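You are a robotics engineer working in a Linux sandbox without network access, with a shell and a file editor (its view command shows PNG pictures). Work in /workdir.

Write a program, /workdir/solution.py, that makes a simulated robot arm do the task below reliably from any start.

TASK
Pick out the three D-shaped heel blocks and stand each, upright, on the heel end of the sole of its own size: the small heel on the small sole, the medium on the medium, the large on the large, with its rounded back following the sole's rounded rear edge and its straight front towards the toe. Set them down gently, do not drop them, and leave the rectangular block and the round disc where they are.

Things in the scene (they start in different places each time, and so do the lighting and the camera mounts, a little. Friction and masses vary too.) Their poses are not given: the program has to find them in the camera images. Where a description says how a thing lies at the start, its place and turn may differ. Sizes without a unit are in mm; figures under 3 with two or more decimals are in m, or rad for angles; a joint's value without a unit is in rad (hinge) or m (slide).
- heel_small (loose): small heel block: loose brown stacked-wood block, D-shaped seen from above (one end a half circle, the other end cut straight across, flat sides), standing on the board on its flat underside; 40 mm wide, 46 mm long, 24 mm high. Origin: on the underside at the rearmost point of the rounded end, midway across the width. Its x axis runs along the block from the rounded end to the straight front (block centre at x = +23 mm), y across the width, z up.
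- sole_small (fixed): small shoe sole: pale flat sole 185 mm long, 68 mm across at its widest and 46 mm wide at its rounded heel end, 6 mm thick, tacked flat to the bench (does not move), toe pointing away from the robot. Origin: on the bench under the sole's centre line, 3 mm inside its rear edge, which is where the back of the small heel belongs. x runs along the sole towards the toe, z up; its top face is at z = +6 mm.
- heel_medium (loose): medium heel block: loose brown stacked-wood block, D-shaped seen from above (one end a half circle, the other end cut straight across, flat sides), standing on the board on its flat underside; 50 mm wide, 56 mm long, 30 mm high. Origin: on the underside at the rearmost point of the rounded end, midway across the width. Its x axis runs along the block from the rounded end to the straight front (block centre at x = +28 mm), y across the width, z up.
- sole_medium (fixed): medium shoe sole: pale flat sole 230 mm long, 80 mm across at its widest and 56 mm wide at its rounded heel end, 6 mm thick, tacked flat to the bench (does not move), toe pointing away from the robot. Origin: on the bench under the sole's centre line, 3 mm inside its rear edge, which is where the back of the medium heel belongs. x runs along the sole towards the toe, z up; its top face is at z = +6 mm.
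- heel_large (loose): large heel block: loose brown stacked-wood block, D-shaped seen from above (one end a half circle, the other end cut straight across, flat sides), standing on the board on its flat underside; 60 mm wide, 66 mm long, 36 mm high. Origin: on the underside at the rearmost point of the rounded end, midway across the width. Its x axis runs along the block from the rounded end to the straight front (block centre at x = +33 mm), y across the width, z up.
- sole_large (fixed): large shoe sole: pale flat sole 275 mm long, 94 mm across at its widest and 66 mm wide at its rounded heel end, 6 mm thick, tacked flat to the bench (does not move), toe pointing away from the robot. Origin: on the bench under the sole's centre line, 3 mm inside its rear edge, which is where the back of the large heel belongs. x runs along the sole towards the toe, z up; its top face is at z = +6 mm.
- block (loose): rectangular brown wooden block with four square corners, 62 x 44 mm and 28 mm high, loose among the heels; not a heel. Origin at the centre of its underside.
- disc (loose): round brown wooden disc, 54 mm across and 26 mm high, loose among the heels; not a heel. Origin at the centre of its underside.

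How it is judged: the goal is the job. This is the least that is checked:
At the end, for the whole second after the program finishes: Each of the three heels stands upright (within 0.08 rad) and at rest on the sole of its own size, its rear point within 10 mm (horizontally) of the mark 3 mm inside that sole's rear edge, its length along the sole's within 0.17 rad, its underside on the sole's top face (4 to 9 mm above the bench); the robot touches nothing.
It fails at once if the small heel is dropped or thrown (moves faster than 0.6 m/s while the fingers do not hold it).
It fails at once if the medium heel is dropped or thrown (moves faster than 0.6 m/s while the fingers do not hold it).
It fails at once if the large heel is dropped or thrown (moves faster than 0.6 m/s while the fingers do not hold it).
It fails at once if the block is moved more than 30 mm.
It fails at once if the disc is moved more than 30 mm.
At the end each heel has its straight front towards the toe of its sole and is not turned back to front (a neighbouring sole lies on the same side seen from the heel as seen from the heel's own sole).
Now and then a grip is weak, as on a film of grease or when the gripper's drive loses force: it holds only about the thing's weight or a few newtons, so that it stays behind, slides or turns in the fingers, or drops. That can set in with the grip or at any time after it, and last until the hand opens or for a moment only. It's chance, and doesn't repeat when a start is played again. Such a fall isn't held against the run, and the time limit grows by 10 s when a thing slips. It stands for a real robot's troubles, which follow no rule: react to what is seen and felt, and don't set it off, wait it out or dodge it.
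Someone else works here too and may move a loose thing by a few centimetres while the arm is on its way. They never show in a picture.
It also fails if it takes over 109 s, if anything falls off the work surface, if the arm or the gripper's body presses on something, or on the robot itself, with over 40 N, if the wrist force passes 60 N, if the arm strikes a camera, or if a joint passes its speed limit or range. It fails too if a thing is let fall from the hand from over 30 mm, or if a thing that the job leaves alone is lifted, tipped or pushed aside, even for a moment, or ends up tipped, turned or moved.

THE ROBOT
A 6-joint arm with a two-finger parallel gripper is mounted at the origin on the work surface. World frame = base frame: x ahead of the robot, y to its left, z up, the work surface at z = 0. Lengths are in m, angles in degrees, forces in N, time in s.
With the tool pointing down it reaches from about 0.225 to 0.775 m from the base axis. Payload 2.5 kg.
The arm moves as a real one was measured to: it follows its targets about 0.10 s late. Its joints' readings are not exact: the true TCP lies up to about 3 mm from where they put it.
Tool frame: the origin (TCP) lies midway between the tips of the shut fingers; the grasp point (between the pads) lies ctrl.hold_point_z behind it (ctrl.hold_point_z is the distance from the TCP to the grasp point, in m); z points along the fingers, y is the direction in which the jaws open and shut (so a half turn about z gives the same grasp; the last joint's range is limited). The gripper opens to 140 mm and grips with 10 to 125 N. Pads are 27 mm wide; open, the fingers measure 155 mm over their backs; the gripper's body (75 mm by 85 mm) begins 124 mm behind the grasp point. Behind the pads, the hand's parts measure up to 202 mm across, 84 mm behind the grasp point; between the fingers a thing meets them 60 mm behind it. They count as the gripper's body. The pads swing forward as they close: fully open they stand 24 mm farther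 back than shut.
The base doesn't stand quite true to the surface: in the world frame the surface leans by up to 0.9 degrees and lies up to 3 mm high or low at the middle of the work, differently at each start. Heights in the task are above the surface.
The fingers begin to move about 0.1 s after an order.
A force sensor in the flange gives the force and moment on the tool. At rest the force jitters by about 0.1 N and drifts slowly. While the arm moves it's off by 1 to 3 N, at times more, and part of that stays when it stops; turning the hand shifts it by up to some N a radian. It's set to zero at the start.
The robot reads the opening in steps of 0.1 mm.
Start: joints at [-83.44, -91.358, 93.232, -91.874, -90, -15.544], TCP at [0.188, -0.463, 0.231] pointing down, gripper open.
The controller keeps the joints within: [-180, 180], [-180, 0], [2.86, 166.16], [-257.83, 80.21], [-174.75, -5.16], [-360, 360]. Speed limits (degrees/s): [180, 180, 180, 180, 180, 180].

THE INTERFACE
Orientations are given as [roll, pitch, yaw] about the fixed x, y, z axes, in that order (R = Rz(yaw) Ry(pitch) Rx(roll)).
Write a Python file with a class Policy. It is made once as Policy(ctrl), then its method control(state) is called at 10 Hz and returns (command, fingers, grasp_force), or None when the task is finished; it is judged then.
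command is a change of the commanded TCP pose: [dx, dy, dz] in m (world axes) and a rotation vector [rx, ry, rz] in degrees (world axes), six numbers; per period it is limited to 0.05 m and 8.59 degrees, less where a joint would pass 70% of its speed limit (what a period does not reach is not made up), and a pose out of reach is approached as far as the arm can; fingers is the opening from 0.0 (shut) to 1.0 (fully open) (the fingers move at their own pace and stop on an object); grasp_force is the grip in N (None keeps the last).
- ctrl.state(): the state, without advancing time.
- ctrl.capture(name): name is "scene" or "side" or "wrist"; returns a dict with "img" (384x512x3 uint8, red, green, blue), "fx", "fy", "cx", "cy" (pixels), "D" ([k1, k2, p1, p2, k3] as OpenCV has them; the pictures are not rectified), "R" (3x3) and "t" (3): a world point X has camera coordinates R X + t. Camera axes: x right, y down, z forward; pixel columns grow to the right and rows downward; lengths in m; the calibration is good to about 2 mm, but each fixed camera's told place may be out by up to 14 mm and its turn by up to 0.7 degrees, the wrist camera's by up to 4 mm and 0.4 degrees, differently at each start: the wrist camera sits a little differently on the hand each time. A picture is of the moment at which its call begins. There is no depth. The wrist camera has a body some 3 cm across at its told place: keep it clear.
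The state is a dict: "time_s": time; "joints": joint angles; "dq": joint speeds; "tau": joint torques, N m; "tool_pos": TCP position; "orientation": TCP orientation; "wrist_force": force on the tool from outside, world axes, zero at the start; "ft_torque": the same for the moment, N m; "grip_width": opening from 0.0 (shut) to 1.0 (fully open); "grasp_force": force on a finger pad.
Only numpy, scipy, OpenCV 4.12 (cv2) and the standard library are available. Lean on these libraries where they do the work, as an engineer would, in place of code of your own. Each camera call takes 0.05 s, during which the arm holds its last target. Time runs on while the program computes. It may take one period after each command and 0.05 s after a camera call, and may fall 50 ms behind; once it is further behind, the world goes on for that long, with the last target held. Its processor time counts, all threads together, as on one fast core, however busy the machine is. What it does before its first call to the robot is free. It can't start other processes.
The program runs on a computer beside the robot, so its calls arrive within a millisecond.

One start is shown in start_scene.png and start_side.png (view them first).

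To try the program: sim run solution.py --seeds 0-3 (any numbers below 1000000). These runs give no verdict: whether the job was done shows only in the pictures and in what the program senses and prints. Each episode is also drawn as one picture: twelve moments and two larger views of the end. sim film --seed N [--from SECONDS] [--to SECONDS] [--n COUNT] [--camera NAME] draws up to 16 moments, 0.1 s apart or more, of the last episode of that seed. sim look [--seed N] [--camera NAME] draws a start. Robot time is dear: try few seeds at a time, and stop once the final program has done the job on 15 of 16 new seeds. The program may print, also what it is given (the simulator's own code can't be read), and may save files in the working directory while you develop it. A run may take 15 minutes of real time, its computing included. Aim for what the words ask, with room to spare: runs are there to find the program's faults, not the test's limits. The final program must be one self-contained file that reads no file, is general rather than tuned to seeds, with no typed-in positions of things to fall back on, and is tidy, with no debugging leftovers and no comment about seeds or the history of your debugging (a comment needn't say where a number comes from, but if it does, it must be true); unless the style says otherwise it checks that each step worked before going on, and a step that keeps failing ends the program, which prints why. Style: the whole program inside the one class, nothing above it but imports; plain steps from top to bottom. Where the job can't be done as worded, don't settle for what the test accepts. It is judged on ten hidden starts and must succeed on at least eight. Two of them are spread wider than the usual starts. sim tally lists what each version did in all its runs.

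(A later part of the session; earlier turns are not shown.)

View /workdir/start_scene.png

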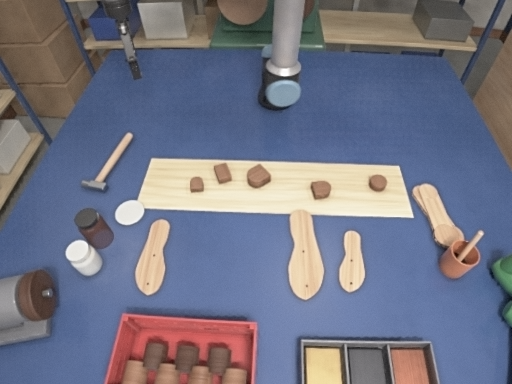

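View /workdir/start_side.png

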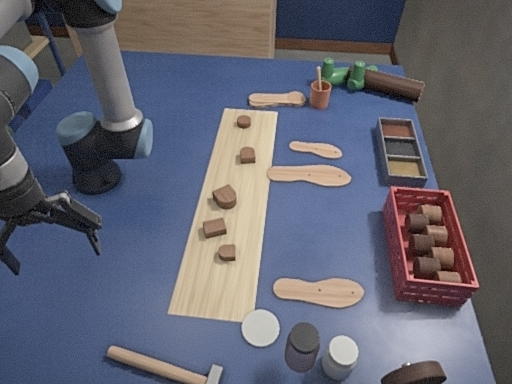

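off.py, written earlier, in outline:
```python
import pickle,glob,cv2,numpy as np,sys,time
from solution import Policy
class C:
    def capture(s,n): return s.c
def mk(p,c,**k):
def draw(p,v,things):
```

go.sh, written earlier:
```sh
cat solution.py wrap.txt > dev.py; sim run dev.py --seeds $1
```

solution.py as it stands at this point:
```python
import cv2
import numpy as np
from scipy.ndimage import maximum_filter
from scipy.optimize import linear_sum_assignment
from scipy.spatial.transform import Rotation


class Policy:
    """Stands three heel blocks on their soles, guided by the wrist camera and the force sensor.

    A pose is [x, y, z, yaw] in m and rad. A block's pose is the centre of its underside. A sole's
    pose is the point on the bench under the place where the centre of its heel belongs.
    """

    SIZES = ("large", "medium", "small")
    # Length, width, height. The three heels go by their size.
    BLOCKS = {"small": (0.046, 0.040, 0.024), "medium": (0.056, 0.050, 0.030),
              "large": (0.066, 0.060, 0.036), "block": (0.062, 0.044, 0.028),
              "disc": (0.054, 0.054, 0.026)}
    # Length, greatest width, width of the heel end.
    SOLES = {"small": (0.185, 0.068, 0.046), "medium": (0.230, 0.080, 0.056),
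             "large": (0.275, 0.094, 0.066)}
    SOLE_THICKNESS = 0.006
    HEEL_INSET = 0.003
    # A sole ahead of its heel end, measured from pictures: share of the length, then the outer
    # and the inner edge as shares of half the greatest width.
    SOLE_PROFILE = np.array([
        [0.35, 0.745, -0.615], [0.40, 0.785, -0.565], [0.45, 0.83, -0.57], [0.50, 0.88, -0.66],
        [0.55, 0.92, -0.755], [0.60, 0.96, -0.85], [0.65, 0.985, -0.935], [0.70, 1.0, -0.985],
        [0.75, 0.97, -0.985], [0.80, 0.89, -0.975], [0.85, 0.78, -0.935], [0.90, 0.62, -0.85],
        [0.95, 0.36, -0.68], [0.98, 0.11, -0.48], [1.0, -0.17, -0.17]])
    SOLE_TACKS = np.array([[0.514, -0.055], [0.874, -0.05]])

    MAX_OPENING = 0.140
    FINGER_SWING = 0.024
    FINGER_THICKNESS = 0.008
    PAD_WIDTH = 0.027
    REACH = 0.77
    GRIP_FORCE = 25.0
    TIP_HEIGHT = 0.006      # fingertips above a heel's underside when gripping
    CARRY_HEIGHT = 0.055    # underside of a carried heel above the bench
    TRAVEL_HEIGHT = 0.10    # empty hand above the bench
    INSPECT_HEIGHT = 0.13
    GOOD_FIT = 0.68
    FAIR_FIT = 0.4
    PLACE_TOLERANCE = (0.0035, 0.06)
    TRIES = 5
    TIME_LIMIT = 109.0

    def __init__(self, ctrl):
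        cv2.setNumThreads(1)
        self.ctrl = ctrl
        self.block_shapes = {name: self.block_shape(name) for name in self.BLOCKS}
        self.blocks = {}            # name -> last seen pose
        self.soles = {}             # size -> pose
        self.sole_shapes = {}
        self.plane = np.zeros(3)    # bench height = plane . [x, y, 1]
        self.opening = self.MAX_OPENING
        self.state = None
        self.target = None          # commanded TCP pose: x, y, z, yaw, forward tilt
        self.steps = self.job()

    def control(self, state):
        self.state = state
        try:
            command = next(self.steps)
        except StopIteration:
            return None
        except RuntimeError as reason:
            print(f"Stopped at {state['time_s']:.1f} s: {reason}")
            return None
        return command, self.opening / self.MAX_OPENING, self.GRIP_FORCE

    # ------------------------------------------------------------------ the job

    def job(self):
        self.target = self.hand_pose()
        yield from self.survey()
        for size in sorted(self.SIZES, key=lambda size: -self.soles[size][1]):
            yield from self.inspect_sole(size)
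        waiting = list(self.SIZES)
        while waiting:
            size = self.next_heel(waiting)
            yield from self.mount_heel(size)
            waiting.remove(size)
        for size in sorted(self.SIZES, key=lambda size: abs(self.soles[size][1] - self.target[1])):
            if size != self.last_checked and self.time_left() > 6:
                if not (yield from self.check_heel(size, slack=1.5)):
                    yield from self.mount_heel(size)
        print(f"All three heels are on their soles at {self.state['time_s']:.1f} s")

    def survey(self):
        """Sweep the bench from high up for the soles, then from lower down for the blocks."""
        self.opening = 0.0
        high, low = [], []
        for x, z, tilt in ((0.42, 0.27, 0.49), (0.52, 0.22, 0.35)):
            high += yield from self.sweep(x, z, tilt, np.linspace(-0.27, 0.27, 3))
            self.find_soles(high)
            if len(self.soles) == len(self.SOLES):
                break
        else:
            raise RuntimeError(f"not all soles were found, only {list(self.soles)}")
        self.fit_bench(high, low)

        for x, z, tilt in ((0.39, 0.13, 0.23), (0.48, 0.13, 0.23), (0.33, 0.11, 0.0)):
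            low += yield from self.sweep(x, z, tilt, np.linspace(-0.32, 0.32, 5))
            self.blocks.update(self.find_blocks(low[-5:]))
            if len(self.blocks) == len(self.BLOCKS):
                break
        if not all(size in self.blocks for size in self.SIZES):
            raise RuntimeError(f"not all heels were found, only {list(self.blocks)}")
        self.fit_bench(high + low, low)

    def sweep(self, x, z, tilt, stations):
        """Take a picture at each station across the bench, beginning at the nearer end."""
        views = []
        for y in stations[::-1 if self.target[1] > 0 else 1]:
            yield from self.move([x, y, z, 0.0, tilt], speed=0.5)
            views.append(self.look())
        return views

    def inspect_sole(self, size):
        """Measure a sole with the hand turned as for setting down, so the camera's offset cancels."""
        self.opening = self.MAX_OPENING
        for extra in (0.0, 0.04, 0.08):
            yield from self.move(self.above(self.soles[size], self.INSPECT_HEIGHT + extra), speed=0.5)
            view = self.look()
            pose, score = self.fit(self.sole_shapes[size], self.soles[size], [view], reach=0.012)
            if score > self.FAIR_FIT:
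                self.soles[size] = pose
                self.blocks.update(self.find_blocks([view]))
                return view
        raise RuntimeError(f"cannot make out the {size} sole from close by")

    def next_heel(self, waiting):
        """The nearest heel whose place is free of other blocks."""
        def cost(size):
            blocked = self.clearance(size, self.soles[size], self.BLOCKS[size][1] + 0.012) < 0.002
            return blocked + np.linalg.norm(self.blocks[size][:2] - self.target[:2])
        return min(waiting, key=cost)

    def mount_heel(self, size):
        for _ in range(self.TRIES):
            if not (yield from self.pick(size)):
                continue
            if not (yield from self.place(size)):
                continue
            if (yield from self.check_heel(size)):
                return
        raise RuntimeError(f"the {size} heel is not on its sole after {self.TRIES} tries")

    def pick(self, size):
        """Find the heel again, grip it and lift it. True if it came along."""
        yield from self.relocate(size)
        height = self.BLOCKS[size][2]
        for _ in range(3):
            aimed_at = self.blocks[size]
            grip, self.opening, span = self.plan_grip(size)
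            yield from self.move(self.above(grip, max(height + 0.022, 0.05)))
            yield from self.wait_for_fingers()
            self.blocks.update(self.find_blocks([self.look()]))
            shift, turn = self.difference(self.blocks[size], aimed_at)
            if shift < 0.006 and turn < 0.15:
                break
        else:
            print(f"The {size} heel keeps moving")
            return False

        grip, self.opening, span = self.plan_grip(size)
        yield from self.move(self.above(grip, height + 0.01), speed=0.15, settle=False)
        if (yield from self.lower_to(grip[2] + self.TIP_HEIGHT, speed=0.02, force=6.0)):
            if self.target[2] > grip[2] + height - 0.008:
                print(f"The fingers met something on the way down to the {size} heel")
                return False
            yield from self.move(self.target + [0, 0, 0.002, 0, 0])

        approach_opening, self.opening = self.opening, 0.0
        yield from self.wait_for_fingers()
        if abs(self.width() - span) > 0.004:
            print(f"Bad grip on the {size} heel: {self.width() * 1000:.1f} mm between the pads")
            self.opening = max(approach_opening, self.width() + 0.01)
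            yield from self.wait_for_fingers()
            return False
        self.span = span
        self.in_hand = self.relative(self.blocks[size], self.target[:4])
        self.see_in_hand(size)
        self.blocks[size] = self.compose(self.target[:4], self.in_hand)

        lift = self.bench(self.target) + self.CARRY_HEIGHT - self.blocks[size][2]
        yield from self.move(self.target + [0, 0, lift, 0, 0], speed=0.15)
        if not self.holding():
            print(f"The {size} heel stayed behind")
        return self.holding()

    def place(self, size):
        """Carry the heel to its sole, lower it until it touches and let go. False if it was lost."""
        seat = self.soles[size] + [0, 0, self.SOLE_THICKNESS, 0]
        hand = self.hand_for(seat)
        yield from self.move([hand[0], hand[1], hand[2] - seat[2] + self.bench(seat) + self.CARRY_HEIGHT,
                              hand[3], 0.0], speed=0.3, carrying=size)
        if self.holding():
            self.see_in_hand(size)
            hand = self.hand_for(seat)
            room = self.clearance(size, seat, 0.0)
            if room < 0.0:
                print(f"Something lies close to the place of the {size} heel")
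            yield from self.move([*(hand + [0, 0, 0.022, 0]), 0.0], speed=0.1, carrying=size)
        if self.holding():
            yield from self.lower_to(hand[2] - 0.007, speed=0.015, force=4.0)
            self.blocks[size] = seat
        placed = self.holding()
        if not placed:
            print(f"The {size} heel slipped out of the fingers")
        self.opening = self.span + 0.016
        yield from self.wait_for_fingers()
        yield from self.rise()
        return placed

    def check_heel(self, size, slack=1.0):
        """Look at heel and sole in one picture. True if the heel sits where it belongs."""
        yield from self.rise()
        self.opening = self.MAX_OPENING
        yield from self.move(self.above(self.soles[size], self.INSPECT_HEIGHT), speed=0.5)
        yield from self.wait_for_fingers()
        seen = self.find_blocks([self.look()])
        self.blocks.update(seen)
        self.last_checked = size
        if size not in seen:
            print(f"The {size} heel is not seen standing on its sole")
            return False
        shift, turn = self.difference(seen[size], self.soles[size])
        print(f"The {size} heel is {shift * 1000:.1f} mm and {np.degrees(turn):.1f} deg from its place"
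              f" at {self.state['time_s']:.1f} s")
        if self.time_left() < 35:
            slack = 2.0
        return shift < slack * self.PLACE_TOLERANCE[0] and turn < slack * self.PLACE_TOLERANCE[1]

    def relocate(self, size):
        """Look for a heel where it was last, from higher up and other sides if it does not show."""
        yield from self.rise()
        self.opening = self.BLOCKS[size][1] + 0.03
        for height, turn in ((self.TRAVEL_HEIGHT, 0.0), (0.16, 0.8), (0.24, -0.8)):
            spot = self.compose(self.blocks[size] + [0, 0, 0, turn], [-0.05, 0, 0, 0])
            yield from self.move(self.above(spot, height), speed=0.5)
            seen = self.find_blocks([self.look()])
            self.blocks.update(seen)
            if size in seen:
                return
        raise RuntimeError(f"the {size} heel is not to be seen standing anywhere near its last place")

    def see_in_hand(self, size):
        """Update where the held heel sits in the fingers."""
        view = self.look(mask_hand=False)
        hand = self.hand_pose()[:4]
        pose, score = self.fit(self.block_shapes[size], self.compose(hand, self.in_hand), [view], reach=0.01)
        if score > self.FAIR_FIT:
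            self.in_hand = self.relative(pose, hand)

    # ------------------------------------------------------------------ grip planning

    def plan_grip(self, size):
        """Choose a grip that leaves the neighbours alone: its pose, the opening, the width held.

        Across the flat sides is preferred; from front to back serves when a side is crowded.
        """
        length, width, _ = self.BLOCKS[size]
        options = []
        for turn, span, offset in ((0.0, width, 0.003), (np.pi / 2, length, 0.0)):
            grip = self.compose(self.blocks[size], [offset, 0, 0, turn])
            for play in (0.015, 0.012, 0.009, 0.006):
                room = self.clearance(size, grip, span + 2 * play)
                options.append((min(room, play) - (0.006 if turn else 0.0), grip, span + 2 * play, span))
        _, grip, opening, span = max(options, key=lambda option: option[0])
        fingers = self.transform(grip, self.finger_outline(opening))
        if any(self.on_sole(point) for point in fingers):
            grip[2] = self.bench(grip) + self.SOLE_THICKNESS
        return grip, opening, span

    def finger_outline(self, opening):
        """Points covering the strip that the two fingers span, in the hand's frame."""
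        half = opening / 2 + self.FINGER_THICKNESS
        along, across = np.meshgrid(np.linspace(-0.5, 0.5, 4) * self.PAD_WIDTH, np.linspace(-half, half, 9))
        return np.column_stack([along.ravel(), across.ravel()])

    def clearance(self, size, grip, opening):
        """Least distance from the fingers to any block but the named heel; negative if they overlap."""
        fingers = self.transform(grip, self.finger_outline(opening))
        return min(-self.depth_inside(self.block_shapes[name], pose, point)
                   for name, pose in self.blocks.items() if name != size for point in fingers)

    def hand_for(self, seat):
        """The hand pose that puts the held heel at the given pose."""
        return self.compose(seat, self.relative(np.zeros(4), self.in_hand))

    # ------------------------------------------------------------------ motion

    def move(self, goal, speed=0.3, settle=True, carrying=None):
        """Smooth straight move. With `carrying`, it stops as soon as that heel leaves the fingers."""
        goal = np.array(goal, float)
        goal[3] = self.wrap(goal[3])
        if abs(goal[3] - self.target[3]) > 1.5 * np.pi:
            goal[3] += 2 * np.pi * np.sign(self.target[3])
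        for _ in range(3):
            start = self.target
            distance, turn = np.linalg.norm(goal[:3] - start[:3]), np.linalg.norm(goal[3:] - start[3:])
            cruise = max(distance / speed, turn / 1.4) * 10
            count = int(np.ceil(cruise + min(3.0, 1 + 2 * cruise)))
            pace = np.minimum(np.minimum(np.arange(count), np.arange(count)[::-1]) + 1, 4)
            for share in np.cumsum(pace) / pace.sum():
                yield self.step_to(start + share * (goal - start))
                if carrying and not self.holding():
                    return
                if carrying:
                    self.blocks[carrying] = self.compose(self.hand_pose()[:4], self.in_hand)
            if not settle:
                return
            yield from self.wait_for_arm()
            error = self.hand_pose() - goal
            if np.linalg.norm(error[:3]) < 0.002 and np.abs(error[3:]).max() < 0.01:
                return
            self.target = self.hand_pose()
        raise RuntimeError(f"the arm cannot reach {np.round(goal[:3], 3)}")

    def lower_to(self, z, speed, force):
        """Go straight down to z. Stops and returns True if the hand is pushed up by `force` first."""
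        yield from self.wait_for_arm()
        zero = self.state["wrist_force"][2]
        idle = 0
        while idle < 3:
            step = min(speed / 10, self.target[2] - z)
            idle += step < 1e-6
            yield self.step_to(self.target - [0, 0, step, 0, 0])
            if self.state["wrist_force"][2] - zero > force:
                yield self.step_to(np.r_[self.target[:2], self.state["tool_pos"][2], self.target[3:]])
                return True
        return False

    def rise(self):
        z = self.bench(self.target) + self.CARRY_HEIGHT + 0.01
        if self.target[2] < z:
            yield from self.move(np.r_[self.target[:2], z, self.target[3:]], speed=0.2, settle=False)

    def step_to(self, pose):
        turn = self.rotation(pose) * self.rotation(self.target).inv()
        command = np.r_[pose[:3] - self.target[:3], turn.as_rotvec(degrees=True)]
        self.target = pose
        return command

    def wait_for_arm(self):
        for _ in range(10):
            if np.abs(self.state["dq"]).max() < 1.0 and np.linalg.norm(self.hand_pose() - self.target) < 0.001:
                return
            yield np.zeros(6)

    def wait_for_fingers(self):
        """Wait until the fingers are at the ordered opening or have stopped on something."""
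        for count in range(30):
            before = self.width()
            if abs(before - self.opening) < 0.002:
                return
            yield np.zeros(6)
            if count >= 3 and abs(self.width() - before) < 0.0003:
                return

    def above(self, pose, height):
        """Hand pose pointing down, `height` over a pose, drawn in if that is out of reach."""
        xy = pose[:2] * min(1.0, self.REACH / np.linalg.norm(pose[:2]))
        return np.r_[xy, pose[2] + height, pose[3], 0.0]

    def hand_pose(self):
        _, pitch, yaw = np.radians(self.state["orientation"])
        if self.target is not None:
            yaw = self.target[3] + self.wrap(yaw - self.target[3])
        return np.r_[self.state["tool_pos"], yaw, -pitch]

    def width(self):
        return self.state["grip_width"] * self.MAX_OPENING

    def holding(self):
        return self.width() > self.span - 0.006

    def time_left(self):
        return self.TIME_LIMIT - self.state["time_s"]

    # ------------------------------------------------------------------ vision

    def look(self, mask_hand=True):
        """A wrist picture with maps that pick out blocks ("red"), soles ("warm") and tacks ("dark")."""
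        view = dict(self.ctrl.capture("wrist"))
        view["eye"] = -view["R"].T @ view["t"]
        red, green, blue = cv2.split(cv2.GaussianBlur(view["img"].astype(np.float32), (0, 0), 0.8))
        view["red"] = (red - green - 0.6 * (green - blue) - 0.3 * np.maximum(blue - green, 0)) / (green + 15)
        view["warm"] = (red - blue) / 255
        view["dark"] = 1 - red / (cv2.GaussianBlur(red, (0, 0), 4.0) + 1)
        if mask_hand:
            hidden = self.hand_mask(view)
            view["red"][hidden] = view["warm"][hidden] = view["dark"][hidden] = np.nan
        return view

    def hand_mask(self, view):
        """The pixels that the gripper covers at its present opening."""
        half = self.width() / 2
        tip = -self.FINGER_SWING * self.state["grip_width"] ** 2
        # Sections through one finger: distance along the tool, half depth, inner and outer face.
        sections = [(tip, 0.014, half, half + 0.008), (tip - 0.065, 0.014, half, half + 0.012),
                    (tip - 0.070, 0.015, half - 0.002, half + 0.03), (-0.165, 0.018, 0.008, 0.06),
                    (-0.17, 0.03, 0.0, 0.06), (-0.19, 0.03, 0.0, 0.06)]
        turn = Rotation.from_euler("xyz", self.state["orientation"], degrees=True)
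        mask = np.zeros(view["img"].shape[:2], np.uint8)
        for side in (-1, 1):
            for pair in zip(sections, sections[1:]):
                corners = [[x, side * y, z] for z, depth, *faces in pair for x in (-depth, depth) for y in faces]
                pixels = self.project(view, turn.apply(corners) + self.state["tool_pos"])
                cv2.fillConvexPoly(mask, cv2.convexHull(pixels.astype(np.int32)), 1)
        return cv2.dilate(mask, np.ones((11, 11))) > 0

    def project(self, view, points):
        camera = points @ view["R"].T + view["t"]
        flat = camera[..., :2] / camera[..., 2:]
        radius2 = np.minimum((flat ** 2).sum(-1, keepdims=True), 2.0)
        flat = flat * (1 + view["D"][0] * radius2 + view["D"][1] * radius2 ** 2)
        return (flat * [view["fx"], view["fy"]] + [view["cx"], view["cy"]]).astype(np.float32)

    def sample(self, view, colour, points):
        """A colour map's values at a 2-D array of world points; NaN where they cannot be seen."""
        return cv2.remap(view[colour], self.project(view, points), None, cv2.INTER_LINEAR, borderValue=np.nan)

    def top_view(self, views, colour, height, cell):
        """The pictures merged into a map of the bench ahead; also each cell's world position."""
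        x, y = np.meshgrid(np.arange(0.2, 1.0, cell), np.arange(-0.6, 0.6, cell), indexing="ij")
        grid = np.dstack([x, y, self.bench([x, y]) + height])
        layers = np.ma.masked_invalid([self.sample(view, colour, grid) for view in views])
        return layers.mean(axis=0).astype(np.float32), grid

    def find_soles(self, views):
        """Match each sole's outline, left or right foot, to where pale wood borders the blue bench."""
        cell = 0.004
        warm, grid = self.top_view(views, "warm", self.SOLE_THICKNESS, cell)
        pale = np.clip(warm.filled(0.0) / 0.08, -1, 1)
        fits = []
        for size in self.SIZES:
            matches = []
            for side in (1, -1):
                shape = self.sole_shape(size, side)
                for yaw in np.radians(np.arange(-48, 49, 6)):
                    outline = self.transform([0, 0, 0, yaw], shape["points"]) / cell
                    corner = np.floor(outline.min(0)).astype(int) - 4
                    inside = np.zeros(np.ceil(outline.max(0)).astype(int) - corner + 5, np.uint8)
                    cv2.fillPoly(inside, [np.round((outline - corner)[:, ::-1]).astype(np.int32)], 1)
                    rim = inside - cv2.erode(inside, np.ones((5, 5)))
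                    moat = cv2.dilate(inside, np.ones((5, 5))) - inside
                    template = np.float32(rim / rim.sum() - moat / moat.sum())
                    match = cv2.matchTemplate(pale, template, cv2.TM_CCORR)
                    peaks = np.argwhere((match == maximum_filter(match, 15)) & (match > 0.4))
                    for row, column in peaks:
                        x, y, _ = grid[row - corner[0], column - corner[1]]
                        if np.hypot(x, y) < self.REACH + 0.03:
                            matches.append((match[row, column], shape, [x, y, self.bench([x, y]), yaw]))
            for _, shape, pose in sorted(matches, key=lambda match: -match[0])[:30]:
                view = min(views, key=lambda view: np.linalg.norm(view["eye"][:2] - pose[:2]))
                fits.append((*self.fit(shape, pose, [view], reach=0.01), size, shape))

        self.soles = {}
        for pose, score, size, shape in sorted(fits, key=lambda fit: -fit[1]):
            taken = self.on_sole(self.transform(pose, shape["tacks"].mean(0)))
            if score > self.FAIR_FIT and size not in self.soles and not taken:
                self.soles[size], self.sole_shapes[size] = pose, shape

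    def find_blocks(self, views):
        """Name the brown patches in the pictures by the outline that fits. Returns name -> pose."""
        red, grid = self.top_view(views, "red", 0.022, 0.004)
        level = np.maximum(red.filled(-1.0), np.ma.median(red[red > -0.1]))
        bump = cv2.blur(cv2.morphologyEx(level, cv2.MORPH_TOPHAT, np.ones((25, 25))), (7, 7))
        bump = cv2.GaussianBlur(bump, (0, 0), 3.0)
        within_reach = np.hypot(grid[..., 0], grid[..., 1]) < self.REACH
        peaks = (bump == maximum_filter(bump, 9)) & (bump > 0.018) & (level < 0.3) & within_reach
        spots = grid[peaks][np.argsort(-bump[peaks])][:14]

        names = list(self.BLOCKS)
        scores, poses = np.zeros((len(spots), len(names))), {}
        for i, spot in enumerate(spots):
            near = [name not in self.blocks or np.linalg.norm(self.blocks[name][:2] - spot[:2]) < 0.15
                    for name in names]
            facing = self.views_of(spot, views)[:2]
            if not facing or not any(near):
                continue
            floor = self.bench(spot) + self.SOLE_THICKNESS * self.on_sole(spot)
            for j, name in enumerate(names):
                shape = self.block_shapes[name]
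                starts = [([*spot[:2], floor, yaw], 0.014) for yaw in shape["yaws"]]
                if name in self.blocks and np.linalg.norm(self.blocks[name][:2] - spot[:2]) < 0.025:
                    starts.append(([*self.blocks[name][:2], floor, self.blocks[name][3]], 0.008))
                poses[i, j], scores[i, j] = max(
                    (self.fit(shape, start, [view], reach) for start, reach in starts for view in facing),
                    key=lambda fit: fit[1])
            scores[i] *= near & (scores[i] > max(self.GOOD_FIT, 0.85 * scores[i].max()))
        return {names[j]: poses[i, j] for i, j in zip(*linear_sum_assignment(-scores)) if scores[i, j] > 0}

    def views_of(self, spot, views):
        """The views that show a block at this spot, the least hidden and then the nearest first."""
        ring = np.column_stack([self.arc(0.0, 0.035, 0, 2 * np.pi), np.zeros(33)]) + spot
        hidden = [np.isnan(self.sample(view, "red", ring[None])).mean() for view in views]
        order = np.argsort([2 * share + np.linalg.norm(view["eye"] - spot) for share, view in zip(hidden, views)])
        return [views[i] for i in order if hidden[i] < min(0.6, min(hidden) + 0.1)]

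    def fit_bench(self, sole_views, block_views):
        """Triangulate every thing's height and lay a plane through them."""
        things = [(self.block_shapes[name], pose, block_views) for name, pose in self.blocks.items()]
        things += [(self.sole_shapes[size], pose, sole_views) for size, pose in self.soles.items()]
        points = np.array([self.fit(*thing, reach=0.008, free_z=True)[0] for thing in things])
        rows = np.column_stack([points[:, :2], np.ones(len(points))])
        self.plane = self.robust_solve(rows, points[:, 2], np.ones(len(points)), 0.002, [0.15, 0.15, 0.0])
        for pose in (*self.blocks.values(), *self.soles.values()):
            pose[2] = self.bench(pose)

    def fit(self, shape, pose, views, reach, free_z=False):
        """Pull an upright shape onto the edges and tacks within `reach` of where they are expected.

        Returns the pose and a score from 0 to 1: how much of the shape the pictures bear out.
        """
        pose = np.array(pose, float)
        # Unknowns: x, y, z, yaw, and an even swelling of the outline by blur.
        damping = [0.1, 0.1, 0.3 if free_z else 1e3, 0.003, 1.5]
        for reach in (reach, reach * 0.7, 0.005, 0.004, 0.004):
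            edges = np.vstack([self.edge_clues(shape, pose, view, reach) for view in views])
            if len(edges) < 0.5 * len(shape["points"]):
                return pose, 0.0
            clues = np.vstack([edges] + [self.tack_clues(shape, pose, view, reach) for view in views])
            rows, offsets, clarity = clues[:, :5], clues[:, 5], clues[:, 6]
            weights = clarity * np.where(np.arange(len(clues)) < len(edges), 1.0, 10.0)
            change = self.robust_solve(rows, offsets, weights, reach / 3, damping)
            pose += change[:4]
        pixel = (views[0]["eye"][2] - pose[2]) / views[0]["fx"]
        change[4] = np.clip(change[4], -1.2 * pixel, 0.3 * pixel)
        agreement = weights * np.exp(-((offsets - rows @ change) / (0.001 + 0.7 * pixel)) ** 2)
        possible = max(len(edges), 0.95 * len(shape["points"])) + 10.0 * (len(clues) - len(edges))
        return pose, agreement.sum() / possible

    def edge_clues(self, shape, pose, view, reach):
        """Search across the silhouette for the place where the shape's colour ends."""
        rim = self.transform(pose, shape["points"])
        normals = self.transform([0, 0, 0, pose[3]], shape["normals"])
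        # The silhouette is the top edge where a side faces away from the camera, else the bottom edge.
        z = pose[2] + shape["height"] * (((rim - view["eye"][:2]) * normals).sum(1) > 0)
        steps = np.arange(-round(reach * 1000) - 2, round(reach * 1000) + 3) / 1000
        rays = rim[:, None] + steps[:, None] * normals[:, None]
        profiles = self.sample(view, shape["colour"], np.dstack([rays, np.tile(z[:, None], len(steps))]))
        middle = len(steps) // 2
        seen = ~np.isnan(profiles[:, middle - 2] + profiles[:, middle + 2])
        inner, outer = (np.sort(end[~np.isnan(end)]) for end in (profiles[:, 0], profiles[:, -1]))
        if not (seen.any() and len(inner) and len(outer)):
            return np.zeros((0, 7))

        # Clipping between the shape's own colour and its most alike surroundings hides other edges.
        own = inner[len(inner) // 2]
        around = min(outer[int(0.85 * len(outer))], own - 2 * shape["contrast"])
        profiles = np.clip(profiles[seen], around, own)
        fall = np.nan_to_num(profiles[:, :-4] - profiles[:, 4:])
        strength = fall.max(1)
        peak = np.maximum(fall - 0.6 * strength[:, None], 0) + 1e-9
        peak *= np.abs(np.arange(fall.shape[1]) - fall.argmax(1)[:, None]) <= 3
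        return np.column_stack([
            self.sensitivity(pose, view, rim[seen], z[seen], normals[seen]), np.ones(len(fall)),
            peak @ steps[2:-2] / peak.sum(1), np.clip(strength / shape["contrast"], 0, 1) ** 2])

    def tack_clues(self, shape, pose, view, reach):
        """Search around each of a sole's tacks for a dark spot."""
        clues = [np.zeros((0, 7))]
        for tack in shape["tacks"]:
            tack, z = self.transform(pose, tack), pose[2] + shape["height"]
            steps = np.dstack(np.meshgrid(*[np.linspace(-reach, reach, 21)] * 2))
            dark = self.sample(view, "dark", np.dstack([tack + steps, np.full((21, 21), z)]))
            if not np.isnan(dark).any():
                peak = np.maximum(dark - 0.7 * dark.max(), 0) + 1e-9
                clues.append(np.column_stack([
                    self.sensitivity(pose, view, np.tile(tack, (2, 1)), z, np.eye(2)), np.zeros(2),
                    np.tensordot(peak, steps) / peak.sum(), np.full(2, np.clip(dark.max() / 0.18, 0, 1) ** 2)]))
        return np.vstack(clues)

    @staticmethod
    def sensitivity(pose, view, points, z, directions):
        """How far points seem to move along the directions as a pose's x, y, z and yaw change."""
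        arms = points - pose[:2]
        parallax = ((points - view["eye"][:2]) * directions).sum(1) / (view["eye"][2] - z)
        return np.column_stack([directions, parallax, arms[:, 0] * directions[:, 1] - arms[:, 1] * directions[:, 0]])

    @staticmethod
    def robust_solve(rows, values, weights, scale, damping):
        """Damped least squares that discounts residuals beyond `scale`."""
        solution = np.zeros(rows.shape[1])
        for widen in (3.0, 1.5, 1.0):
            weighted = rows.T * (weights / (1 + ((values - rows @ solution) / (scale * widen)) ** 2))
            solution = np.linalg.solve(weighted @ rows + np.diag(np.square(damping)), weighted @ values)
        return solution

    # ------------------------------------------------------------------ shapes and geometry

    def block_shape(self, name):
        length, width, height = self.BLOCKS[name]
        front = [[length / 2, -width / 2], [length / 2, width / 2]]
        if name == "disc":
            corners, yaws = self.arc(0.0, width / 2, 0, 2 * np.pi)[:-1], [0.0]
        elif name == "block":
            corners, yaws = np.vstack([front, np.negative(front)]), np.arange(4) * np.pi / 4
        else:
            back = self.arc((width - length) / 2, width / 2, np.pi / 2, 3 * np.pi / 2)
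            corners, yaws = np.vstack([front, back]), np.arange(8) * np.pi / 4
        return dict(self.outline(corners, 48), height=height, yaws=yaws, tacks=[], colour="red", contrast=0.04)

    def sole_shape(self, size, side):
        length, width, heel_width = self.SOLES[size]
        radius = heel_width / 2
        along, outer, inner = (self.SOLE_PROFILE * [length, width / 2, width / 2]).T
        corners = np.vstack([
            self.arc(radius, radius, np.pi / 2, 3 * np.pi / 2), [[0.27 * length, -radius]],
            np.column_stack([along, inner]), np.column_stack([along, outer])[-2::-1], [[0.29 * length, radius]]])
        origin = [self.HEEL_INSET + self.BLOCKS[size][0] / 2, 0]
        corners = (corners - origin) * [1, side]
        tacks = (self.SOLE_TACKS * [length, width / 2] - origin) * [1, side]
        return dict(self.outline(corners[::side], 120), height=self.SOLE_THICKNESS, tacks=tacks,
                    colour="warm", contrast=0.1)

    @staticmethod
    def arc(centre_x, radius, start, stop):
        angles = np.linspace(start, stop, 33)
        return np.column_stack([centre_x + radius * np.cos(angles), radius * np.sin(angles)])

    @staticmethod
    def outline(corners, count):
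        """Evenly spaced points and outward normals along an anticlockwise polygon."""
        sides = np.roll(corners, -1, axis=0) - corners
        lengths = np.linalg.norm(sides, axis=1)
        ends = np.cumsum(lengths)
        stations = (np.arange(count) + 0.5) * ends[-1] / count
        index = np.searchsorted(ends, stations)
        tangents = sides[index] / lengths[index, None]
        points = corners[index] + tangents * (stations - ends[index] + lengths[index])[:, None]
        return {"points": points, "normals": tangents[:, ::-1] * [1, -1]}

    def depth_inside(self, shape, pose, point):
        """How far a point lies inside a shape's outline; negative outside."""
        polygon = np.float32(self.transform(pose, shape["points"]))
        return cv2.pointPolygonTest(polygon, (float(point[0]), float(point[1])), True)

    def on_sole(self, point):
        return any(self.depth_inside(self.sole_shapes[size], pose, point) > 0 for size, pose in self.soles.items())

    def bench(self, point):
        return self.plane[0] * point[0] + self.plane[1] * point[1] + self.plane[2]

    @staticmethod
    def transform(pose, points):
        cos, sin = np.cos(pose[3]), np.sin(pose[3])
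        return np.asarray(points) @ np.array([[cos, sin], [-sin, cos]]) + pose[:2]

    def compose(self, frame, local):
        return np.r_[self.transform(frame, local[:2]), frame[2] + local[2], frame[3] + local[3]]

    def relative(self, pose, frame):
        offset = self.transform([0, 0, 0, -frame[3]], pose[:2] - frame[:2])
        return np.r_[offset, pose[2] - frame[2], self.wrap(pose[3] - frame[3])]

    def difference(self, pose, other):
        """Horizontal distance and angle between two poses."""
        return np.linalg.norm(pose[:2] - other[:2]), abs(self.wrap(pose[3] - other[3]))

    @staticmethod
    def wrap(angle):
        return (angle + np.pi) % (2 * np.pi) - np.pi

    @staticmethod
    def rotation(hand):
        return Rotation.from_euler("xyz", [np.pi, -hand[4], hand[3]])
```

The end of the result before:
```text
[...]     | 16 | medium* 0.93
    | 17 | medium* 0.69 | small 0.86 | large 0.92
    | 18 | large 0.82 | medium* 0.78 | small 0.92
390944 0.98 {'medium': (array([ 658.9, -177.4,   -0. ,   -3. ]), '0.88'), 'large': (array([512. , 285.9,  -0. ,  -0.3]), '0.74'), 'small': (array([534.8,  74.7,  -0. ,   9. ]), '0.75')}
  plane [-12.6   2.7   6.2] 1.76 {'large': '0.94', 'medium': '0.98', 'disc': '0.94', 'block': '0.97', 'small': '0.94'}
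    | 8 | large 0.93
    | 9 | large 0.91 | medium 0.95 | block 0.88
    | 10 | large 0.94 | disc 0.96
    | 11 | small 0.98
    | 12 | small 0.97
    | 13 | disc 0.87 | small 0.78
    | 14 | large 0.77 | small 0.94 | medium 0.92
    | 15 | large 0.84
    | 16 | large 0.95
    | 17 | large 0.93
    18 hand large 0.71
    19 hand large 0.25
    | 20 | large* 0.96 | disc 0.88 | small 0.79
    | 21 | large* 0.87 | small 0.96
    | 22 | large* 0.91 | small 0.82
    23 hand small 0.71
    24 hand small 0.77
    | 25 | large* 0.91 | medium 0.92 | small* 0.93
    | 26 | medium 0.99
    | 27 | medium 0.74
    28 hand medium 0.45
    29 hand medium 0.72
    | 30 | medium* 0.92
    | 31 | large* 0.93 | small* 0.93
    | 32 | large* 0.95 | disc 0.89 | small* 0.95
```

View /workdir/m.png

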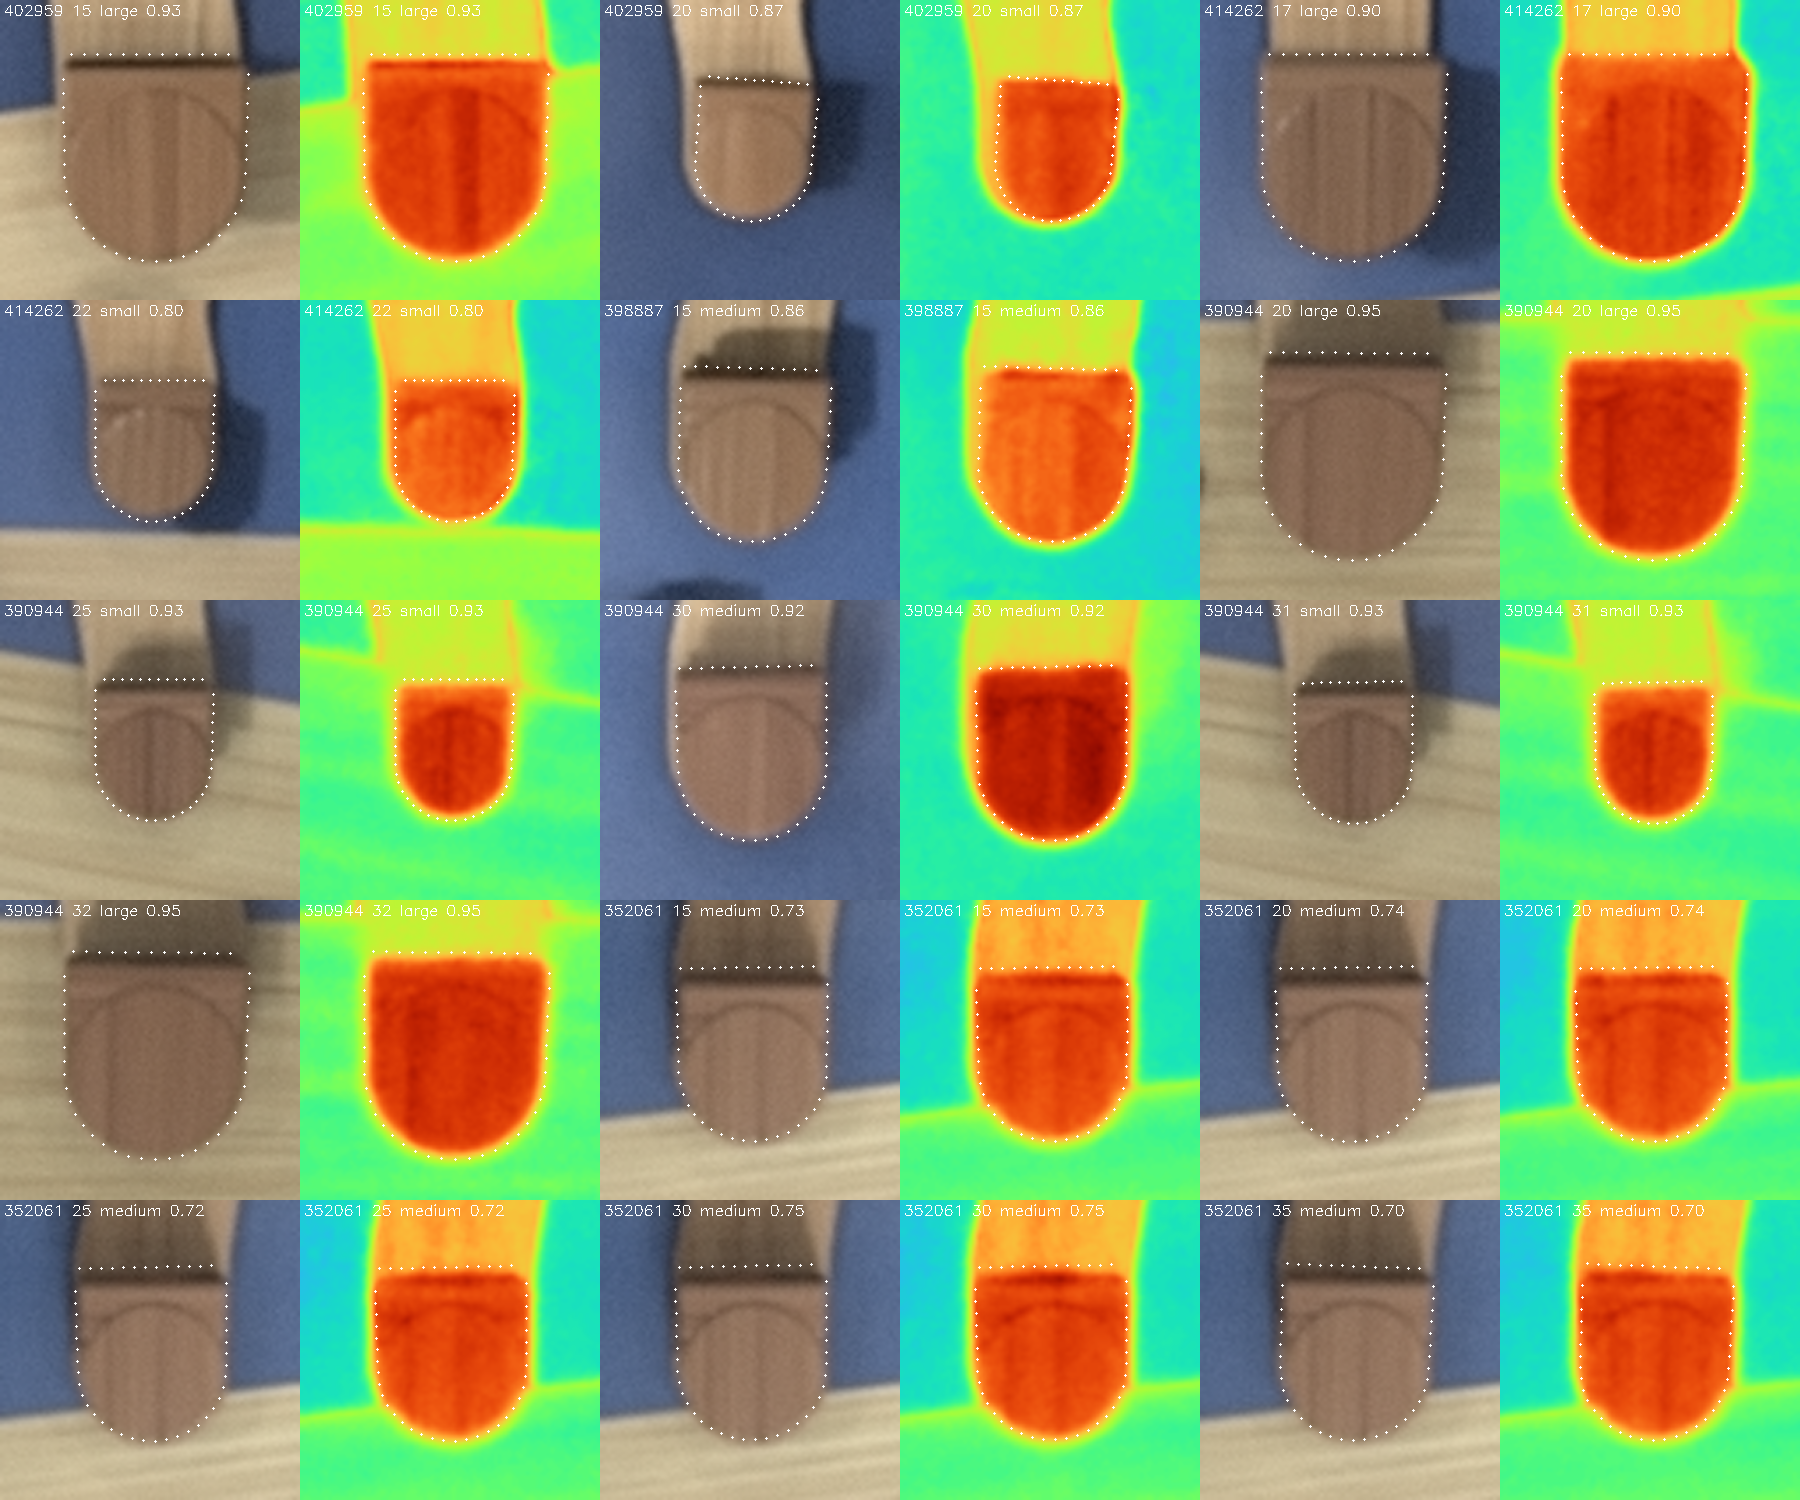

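```bash
cd /workdir; python3 - <<'E'
s=open('solution.py').read()
def R(a,b):
    global s
    assert s.count(a)==1,a
    s=s.replace(a,b)
def B(a,b,new):
    global s
    i=s.index(a); j=s.index(b); s=s[:i]+new+s[j:]
B("    def job(self)","    def sweep(",'''    def job(self):
        self.target = self.hand_pose()
        self.opening = 0.0
        sole_views = yield from self.survey_soles()
        block_views = yield from self.survey_blocks()
        self.fit_bench(sole_views + block_views, block_views)
        for size in self.sweep_order(self.SIZES):
            yield from self.inspect_sole(size)

        waiting = list(self.SIZES)
        while waiting:
            size = self.next_heel(waiting)
            yield from self.mount_heel(size, strict_until=self.TIME_LIMIT - self.TIME_PER_HEEL * len(waiting))
            waiting.remove(size)

        # The earlier heels may have been disturbed since they were checked.
        for other in self.sweep_order(set(self.SIZES) - {size}):
            if self.state["time_s"] < self.TIME_LIMIT - 6:
                yield from self.mount_heel(other, strict_until=0.0)
        print(f"All three heels stand on their soles at {self.state['time_s']:.1f} s")

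    def survey_soles(self):
        """Sweep the bench from high up until all soles are found. Returns the pictures."""
        views = []
        for x, z, tilt in ((0.42, 0.27, 0.49), (0.52, 0.22, 0.35)):
            views += yield from self.sweep(x, z, tilt, np.linspace(-0.27, 0.27, 3))
            self.find_soles(views[-3:])
            if len(self.soles) == len(self.SOLES):
                self.fit_bench(views, [])
                return views
        raise RuntimeError(f"not all soles were found, only {list(self.soles)}")

    def survey_blocks(self):
        """Sweep the bench from lower down until all blocks are found. Returns the pictures."""
        self.opening = 0.0
        views = []
        for x, z, tilt in ((0.39, 0.13, 0.23), (0.48, 0.13, 0.23), (0.32, 0.11, 0.0)):
            views += yield from self.sweep(x, z, tilt, np.linspace(-0.32, 0.32, 5))
            self.blocks.update(self.find_blocks(views[-5:]))
            if len(self.blocks) == len(self.BLOCKS):
                break
        missing = [size for size in self.SIZES if size not in self.blocks]
        if missing:
            raise RuntimeError(f"the {missing[0]} heel is not to be seen standing anywhere on the bench")
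        return views

''')
B("    def inspect_sole","    def finger_outline",'''    def sweep_order(self, sizes):
        """The soles in their order across the bench, beginning on the hand's side."""
        return sorted(sizes, key=lambda size: self.soles[size][1], reverse=bool(self.target[1] > 0))

    def inspect_sole(self, size):
        """Measure a sole with the hand turned as for setting down, so the camera's offset cancels."""
        self.opening = self.MAX_OPENING
        for extra in (0.0, 0.04, 0.08):
            yield from self.move(self.above(self.soles[size], self.LOOK_HEIGHT + extra), speed=0.5)
            view = self.look()
            pose, score = self.fit(self.sole_shapes[size], self.soles[size], [view], reach=0.012)
            if score > self.FAIR_FIT:
                self.soles[size] = pose
                self.blocks.update(self.find_blocks([view]))
                return
        raise RuntimeError(f"cannot make out the {size} sole from close by")

    def next_heel(self, waiting):
        """The nearest heel, unless another block is in or near its place."""
        room = {size: self.clearance(size, self.seat(size), self.block_shapes[size]["points"]) for size in waiting}
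        size = min(waiting, key=lambda size: np.linalg.norm(self.blocks[size][:2] - self.target[:2])
                   + 100 * max(0.02 - room[size], 0.0))
        if room[size] < -0.006:
            raise RuntimeError(f"another block lies in the place of the {size} heel")
        return size

    def mount_heel(self, size, strict_until):
        """Look, pick and place until the heel is seen in its place.

        A small error is worth setting the heel down a second time, if that can begin by `strict_until`.
        """
        placings = 0
        for attempt in range(self.TRIES + 1):
            view = yield from self.locate(size)
            strict = placings < 2 and self.state["time_s"] < strict_until
            if self.seated(size, view, self.FINE_TOLERANCE if strict else self.COARSE_TOLERANCE):
                return
            if attempt < self.TRIES and (yield from self.pick(size)):
                placings += yield from self.place(size)
        raise RuntimeError(f"the {size} heel is not on its sole after {self.TRIES} tries")

    def locate(self, size):
        """Get a picture of a heel: where it was last, then from other sides, then after a new survey."""
        yield from self.rise()
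        for resurvey in (False, True):
            if resurvey:
                del self.blocks[size]
                yield from self.survey_blocks()
            self.opening = self.MAX_OPENING
            for back, height, turn in ((0.0, self.LOOK_HEIGHT, 0.0), (0.07, 0.10, 0.0), (0.07, 0.17, 0.9)):
                spot = self.compose(self.blocks[size] + [0, 0, 0, turn], [-back, 0, 0, 0])
                yield from self.move(self.above(spot, height), speed=0.5)
                yield from self.wait_for_fingers()
                view = self.look()
                seen = self.find_blocks([view])
                self.blocks.update(seen)
                if size in seen:
                    return view
        raise RuntimeError(f"cannot make out the {size} heel from close by")

    def seated(self, size, view, tolerance):
        """Whether the heel is in its place, comparing heel and sole within one picture."""
        if self.difference(self.blocks[size], self.soles[size])[0] > 0.02:
            return False
        sole, score = self.fit(self.sole_shapes[size], self.soles[size], [view], reach=0.008)
        shift, turn = self.difference(self.blocks[size], sole if score > self.FAIR_FIT else self.soles[size])
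        print(f"The {size} heel is {shift * 1000:.1f} mm and {np.degrees(turn):.1f} deg from its place")
        return shift < tolerance[0] and turn < tolerance[1]

    def pick(self, size):
        """Take a last look at the heel, grip it and lift it. True if it came along."""
        height = self.BLOCKS[size][2]
        hover = max(height + 0.022, 0.05)
        for back in (0.0, 0.025, 0.05):
            grip, self.opening, self.span = self.plan_grip(size)
            yield from self.move(self.above(self.compose(grip, [-back, 0, 0, 0]), hover))
            yield from self.wait_for_fingers()
            before = self.blocks[size]
            seen = self.find_blocks([self.look()])
            self.blocks.update(seen)
            if size in seen and self.difference(seen[size], before)[0] < 0.008:
                break
        else:
            print(f"The {size} heel is not where it was seen")
            return False

        grip, self.opening, self.span = self.plan_grip(size)
        if self.difference(grip, self.target)[0] > 0.005 or self.difference(grip, self.target)[1] > 0.1:
            yield from self.move(self.above(grip, hover))
        yield from self.move(self.above(grip, height + 0.01), speed=0.15, settle=False)
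        if (yield from self.lower_to(grip[2] + self.TIP_HEIGHT, speed=0.02, force=6.0)):
            if self.target[2] > grip[2] + height - 0.01:
                print(f"The fingers met something on the way down to the {size} heel")
                return False
            yield from self.move(self.target + [0, 0, 0.002, 0, 0])

        approach_opening, self.opening = self.opening, 0.0
        yield from self.wait_for_fingers()
        if abs(self.width() - self.span) > 0.004 or self.state["grasp_force"] < self.GRIP_FORCE / 2:
            print(f"Bad grip on the {size} heel: {self.width() * 1000:.1f} mm, {self.state['grasp_force']:.0f} N")
            self.opening = max(approach_opening, self.width() + 0.008)
            yield from self.wait_for_fingers()
            return False
        self.in_hand = self.relative(self.blocks[size], self.target[:4])
        self.see_in_hand(size)

        lift = self.bench(self.target) + self.CARRY_HEIGHT - self.blocks[size][2]
        yield from self.move(self.target + [0, 0, lift, 0, 0], speed=0.15)
        if not self.holding():
            print(f"The {size} heel stayed behind")
        return self.holding()

    def place(self, size):
        """Carry the heel to its sole, lower it until it touches and let go. False if it was lost."""
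        seat = self.seat(size)
        yield from self.move(self.hand_for(seat, self.CARRY_HEIGHT - self.SOLE_THICKNESS), carrying=size)
        if self.holding():
            # A heel that has shifted may hang lower than thought, so it is felt down all the way.
            gap = 0.018 if self.see_in_hand(size) else self.CARRY_HEIGHT - self.SOLE_THICKNESS
            yield from self.move(self.hand_for(seat, gap), speed=0.1, carrying=size)
        if self.holding():
            yield from self.lower_to(self.hand_for(seat, -0.009)[2], speed=0.012, force=3.5, carrying=True)
            self.blocks[size] = seat
        if not self.holding():
            print(f"The {size} heel slipped out of the fingers")
            return False
        room = self.clearance(size, self.target, self.finger_outline(self.span))
        self.opening = self.span + 2 * np.clip(room - 0.004, 0.002, 0.008)
        yield from self.wait_for_fingers()
        return True

    def see_in_hand(self, size):
        """Update where the held heel sits in the fingers. True if it was seen as expected."""
        view = self.look(mask_hand=False)
        hand = self.hand_pose()[:4]
        expected = self.compose(hand, self.in_hand)
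        pose, score = self.fit(self.block_shapes[size], expected, [view], reach=0.01)
        if score < self.FAIR_FIT:
            return False
        # The pads square the heel up, so only its position is taken from the picture.
        self.in_hand[:2] = self.relative(pose, hand)[:2]
        return self.difference(pose, expected)[0] < 0.002

    # ------------------------------------------------------------------ grip planning

    def plan_grip(self, size):
        """Choose a grip that leaves the neighbours alone: its pose, the opening, the width held.

        Across the flat sides is preferred; from front to back serves when a side is crowded.
        """
        length, width, _ = self.BLOCKS[size]
        options = []
        for local, span, penalty in (([0.003, 0, 0, 0], width, 0.0), ([0, 0, 0, np.pi / 2], length, 0.008)):
            grip = self.compose(self.blocks[size], local)
            at_sole = self.clearance(size, self.compose(self.seat(size), local), self.finger_outline(span))
            for play in (0.015, 0.012, 0.009, 0.006):
                room = self.clearance(size, grip, self.finger_outline(span + 2 * play))
                options.append((min(room, play, at_sole) - penalty, grip, span + 2 * play, span))
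        _, grip, opening, span = max(options, key=lambda option: option[0])
        if any(self.on_sole(point) for point in self.transform(grip, self.finger_outline(opening))):
            grip[2] = self.bench(grip) + self.SOLE_THICKNESS
        return grip, opening, span

''')
B("    def clearance","    # ------------------------------------------------------------------ motion",'''    def clearance(self, size, frame, points):
        """Least distance from points in a frame to any block but the named heel; negative if inside one."""
        points = self.transform(frame, points)
        return min(-self.depth_inside(self.block_shapes[name], pose, points).max()
                   for name, pose in self.blocks.items() if name != size)

    def seat(self, size):
        return self.soles[size] + [0, 0, self.SOLE_THICKNESS, 0]

    def hand_for(self, seat, gap):
        """The hand pose that holds the heel `gap` above its seat."""
        return np.r_[self.compose(seat + [0, 0, gap, 0], self.relative(np.zeros(4), self.in_hand)), 0.0]

''')
B("    def depth_inside","    def bench(",'''    def depth_inside(self, shape, pose, points):
        """How far each point lies inside a shape's outline; negative outside."""
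        polygon = np.float32(self.transform(pose, shape["points"]))
        return np.array([cv2.pointPolygonTest(polygon, point, True) for point in np.atleast_2d(points).tolist()])

    def on_sole(self, points):
        """Whether any of the points lies on a sole."""
        return any(self.depth_inside(self.sole_shapes[size], pose, points).max() > 0
                   for size, pose in self.soles.items())

''')
R("if any(self.on_sole(point) for point in self.transform(grip, self.finger_outline(opening))):","if self.on_sole(self.transform(grip, self.finger_outline(opening))):")
R("self.on_sole(spot)","self.on_sole(spot[:2])")
R('''    def lower_to(self, z, speed, force):
        """Go straight down to z. Stops and returns True if the hand is pushed up by `force` first."""''','''    def lower_to(self, z, speed, force, carrying=False):
        """Go straight down to z. Stops and returns True if the hand is pushed up by `force` first."""''')
R("while idle < 3:","while idle < 3 and (self.holding() or not carrying):")
R('''    def time_left(self):
        return self.TIME_LIMIT - self.state["time_s"]

''','')
R('''    TRAVEL_HEIGHT = 0.10    # empty hand above the bench
    INSPECT_HEIGHT = 0.13
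''','''    LOOK_HEIGHT = 0.13      # fingertips above a thing that is looked at
''')
R("CARRY_HEIGHT = 0.055 ","CARRY_HEIGHT = 0.06  ")
R("    PLACE_TOLERANCE = (0.0035, 0.06)\n","    FINE_TOLERANCE = (0.003, 0.07)\n    COARSE_TOLERANCE = (0.006, 0.10)\n")
R("    TIME_LIMIT = 109.0\n","    TIME_LIMIT = 109.0\n    TIME_PER_HEEL = 20.0\n")
R('''        self.state = None
''','''        self.span = 0.0             # width of the held heel between the pads
        self.in_hand = None         # the held heel's pose in the hand's frame
        self.state = None
''')
R('''                    key=lambda fit: fit[1])
            scores[i] *= near''','''                    key=lambda fit: fit[1])
                if name in self.blocks:
                    # A block that has not moved needs less proof of what it is.
                    shift, turn = self.difference(poses[i, j], self.blocks[name])
                    scores[i, j] += 0.12 * (shift < 0.008 and turn < 0.2)
            scores[i] *= near''')
open('solution.py','w').write(s)
s=open('wrap.txt').read()
R("super().see_in_hand(n,**k)","r=super().see_in_hand(n,**k)"); R("'score %.2f'%s.sc)","'score %.2f'%s.sc,r); return r")
open('wrap.txt','w').write(s)
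E
python3 - <<'E'
from off import *
# how well does an EMPTY sole end pass for its heel?
for r in '402959 414262 352061 398887 390944'.split():
    d=pickle.load(open(f'/workdir/data/r_{r}.pk','rb')); p=Policy(C()); V=[mk(p,c,**c['k']) for c in d['V']]
    p.find_soles(V[:3]); p.plane=d['V'][14]['plane']
    for i in range(8,16):
        for n,q in p.soles.items():
            if np.linalg.norm(d['V'][i]['st']['tool_pos']-q[:3]-[0,0,.13])<.02 and np.linalg.norm(d['V'][i]['blocks'][n][:2]-q[:2])>.03:
                q=q.copy(); q[2]=p.bench(q)+.006; p.blocks={n:q}
                print(r,i,n,'%.2f'%p.fit(p.block_shapes[n],q,[V[i]],.008)[1], n in p.find_blocks([V[i]]))
E
sh go.sh 2-5
```

```text
402959 8 small 0.04 False
402959 9 medium 0.08 False
402959 10 large 0.23 False
414262 8 small 0.07 False
414262 12 medium 0.11 False
352061 8 small 0.14 False
352061 9 medium 0.29 True
352061 10 large 0.64 False
398887 8 medium 0.12 False
398887 9 large 0.28 False
398887 10 small 0.04 False
390944 13 large 0.40 False
390944 14 small 0.18 False
390944 15 medium 0.06 False
seed 2: ran (70.47 s, 3.02 s of it while the program computed)
  peaks (forces smoothed over 0.04 s; joint_speed as a share of its limit): {'wrist_N': 15.73, 'joint_speed': 0.63}; upsets: ['heel_small was moved 19 mm at 5.8 s']
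  printed:
    The medium heel is 1.0 mm and 2.8 deg from its place
    The small heel is 1.6 mm and 5.4 deg from its place
    The small heel is 1.1 mm and 2.6 deg from its place
    The large heel is 2.9 mm and 0.4 deg from its place
    The medium heel is 0.9 mm and 1.3 deg from its place
    The small heel is 1.2 mm and 2.6 deg from its place
    All three heels stand on their soles at 69.0 s
    data/r_402959.pk
seed 3: ran (58.77 s, 3.32 s of it while the program computed)
  peaks (forces smoothed over 0.04 s; joint_speed as a share of its limit): {'wrist_N': 12.48, 'joint_speed': 0.58}; upsets: ['heel_small was moved 25 mm at 3.4 s']
  printed:
    The medium heel is 0.9 mm and 1.6 deg from its place
    The large heel is 0.5 mm and 1.0 deg from its place
    The small heel is 2.8 mm and 1.6 deg from its place
    The medium heel is 0.9 mm and 1.4 deg from its place
    The large heel is 0.4 mm and 0.7 deg from its place
    All three heels stand on their soles at 57.1 s
    data/r_414262.pk
seed 4: ran (61.89 s, 2.94 s of it while the program computed)
  peaks (forces smoothed over 0.04 s; joint_speed as a share of its limit): {'wrist_N': 16.84, 'joint_speed': 0.56}
  printed:
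    The large heel is 0.5 mm and 0.3 deg from its place
    The medium heel is 1.1 mm and 2.1 deg from its place
    The small heel is 0.6 mm and 2.0 deg from its place
    The medium heel is 0.8 mm and 1.8 deg from its place
    The large heel is 0.4 mm and 0.4 deg from its place
    All three heels stand on their soles at 60.4 s
    data/r_352061.pk
seed 5: ran (59.07 s, 4.02 s of it while the program computed)
  peaks (forces smoothed over 0.04 s; joint_speed as a share of its limit): {'wrist_N': 15.85, 'joint_speed': 0.56}
  printed:
    The large heel is 1.6 mm and 0.5 deg from its place
    The medium heel is 1.2 mm and 0.8 deg from its place
    The small heel is 1.8 mm and 0.4 deg from its place
    The large heel is 1.5 mm and 0.7 deg from its place
    The medium heel is 1.5 mm and 0.1 deg from its place
    All three heels stand on their soles at 57.5 s
    data/r_398887.pk
seed 2 drawn, picture: /workdir/pics/film_16_2.png
seed 3 drawn, picture: /workdir/pics/film_16_3.png
seed 4 drawn, picture: /workdir/pics/film_16_4.png
seed 5 drawn, picture: /workdir/pics/film_16_5.png
4 run
```

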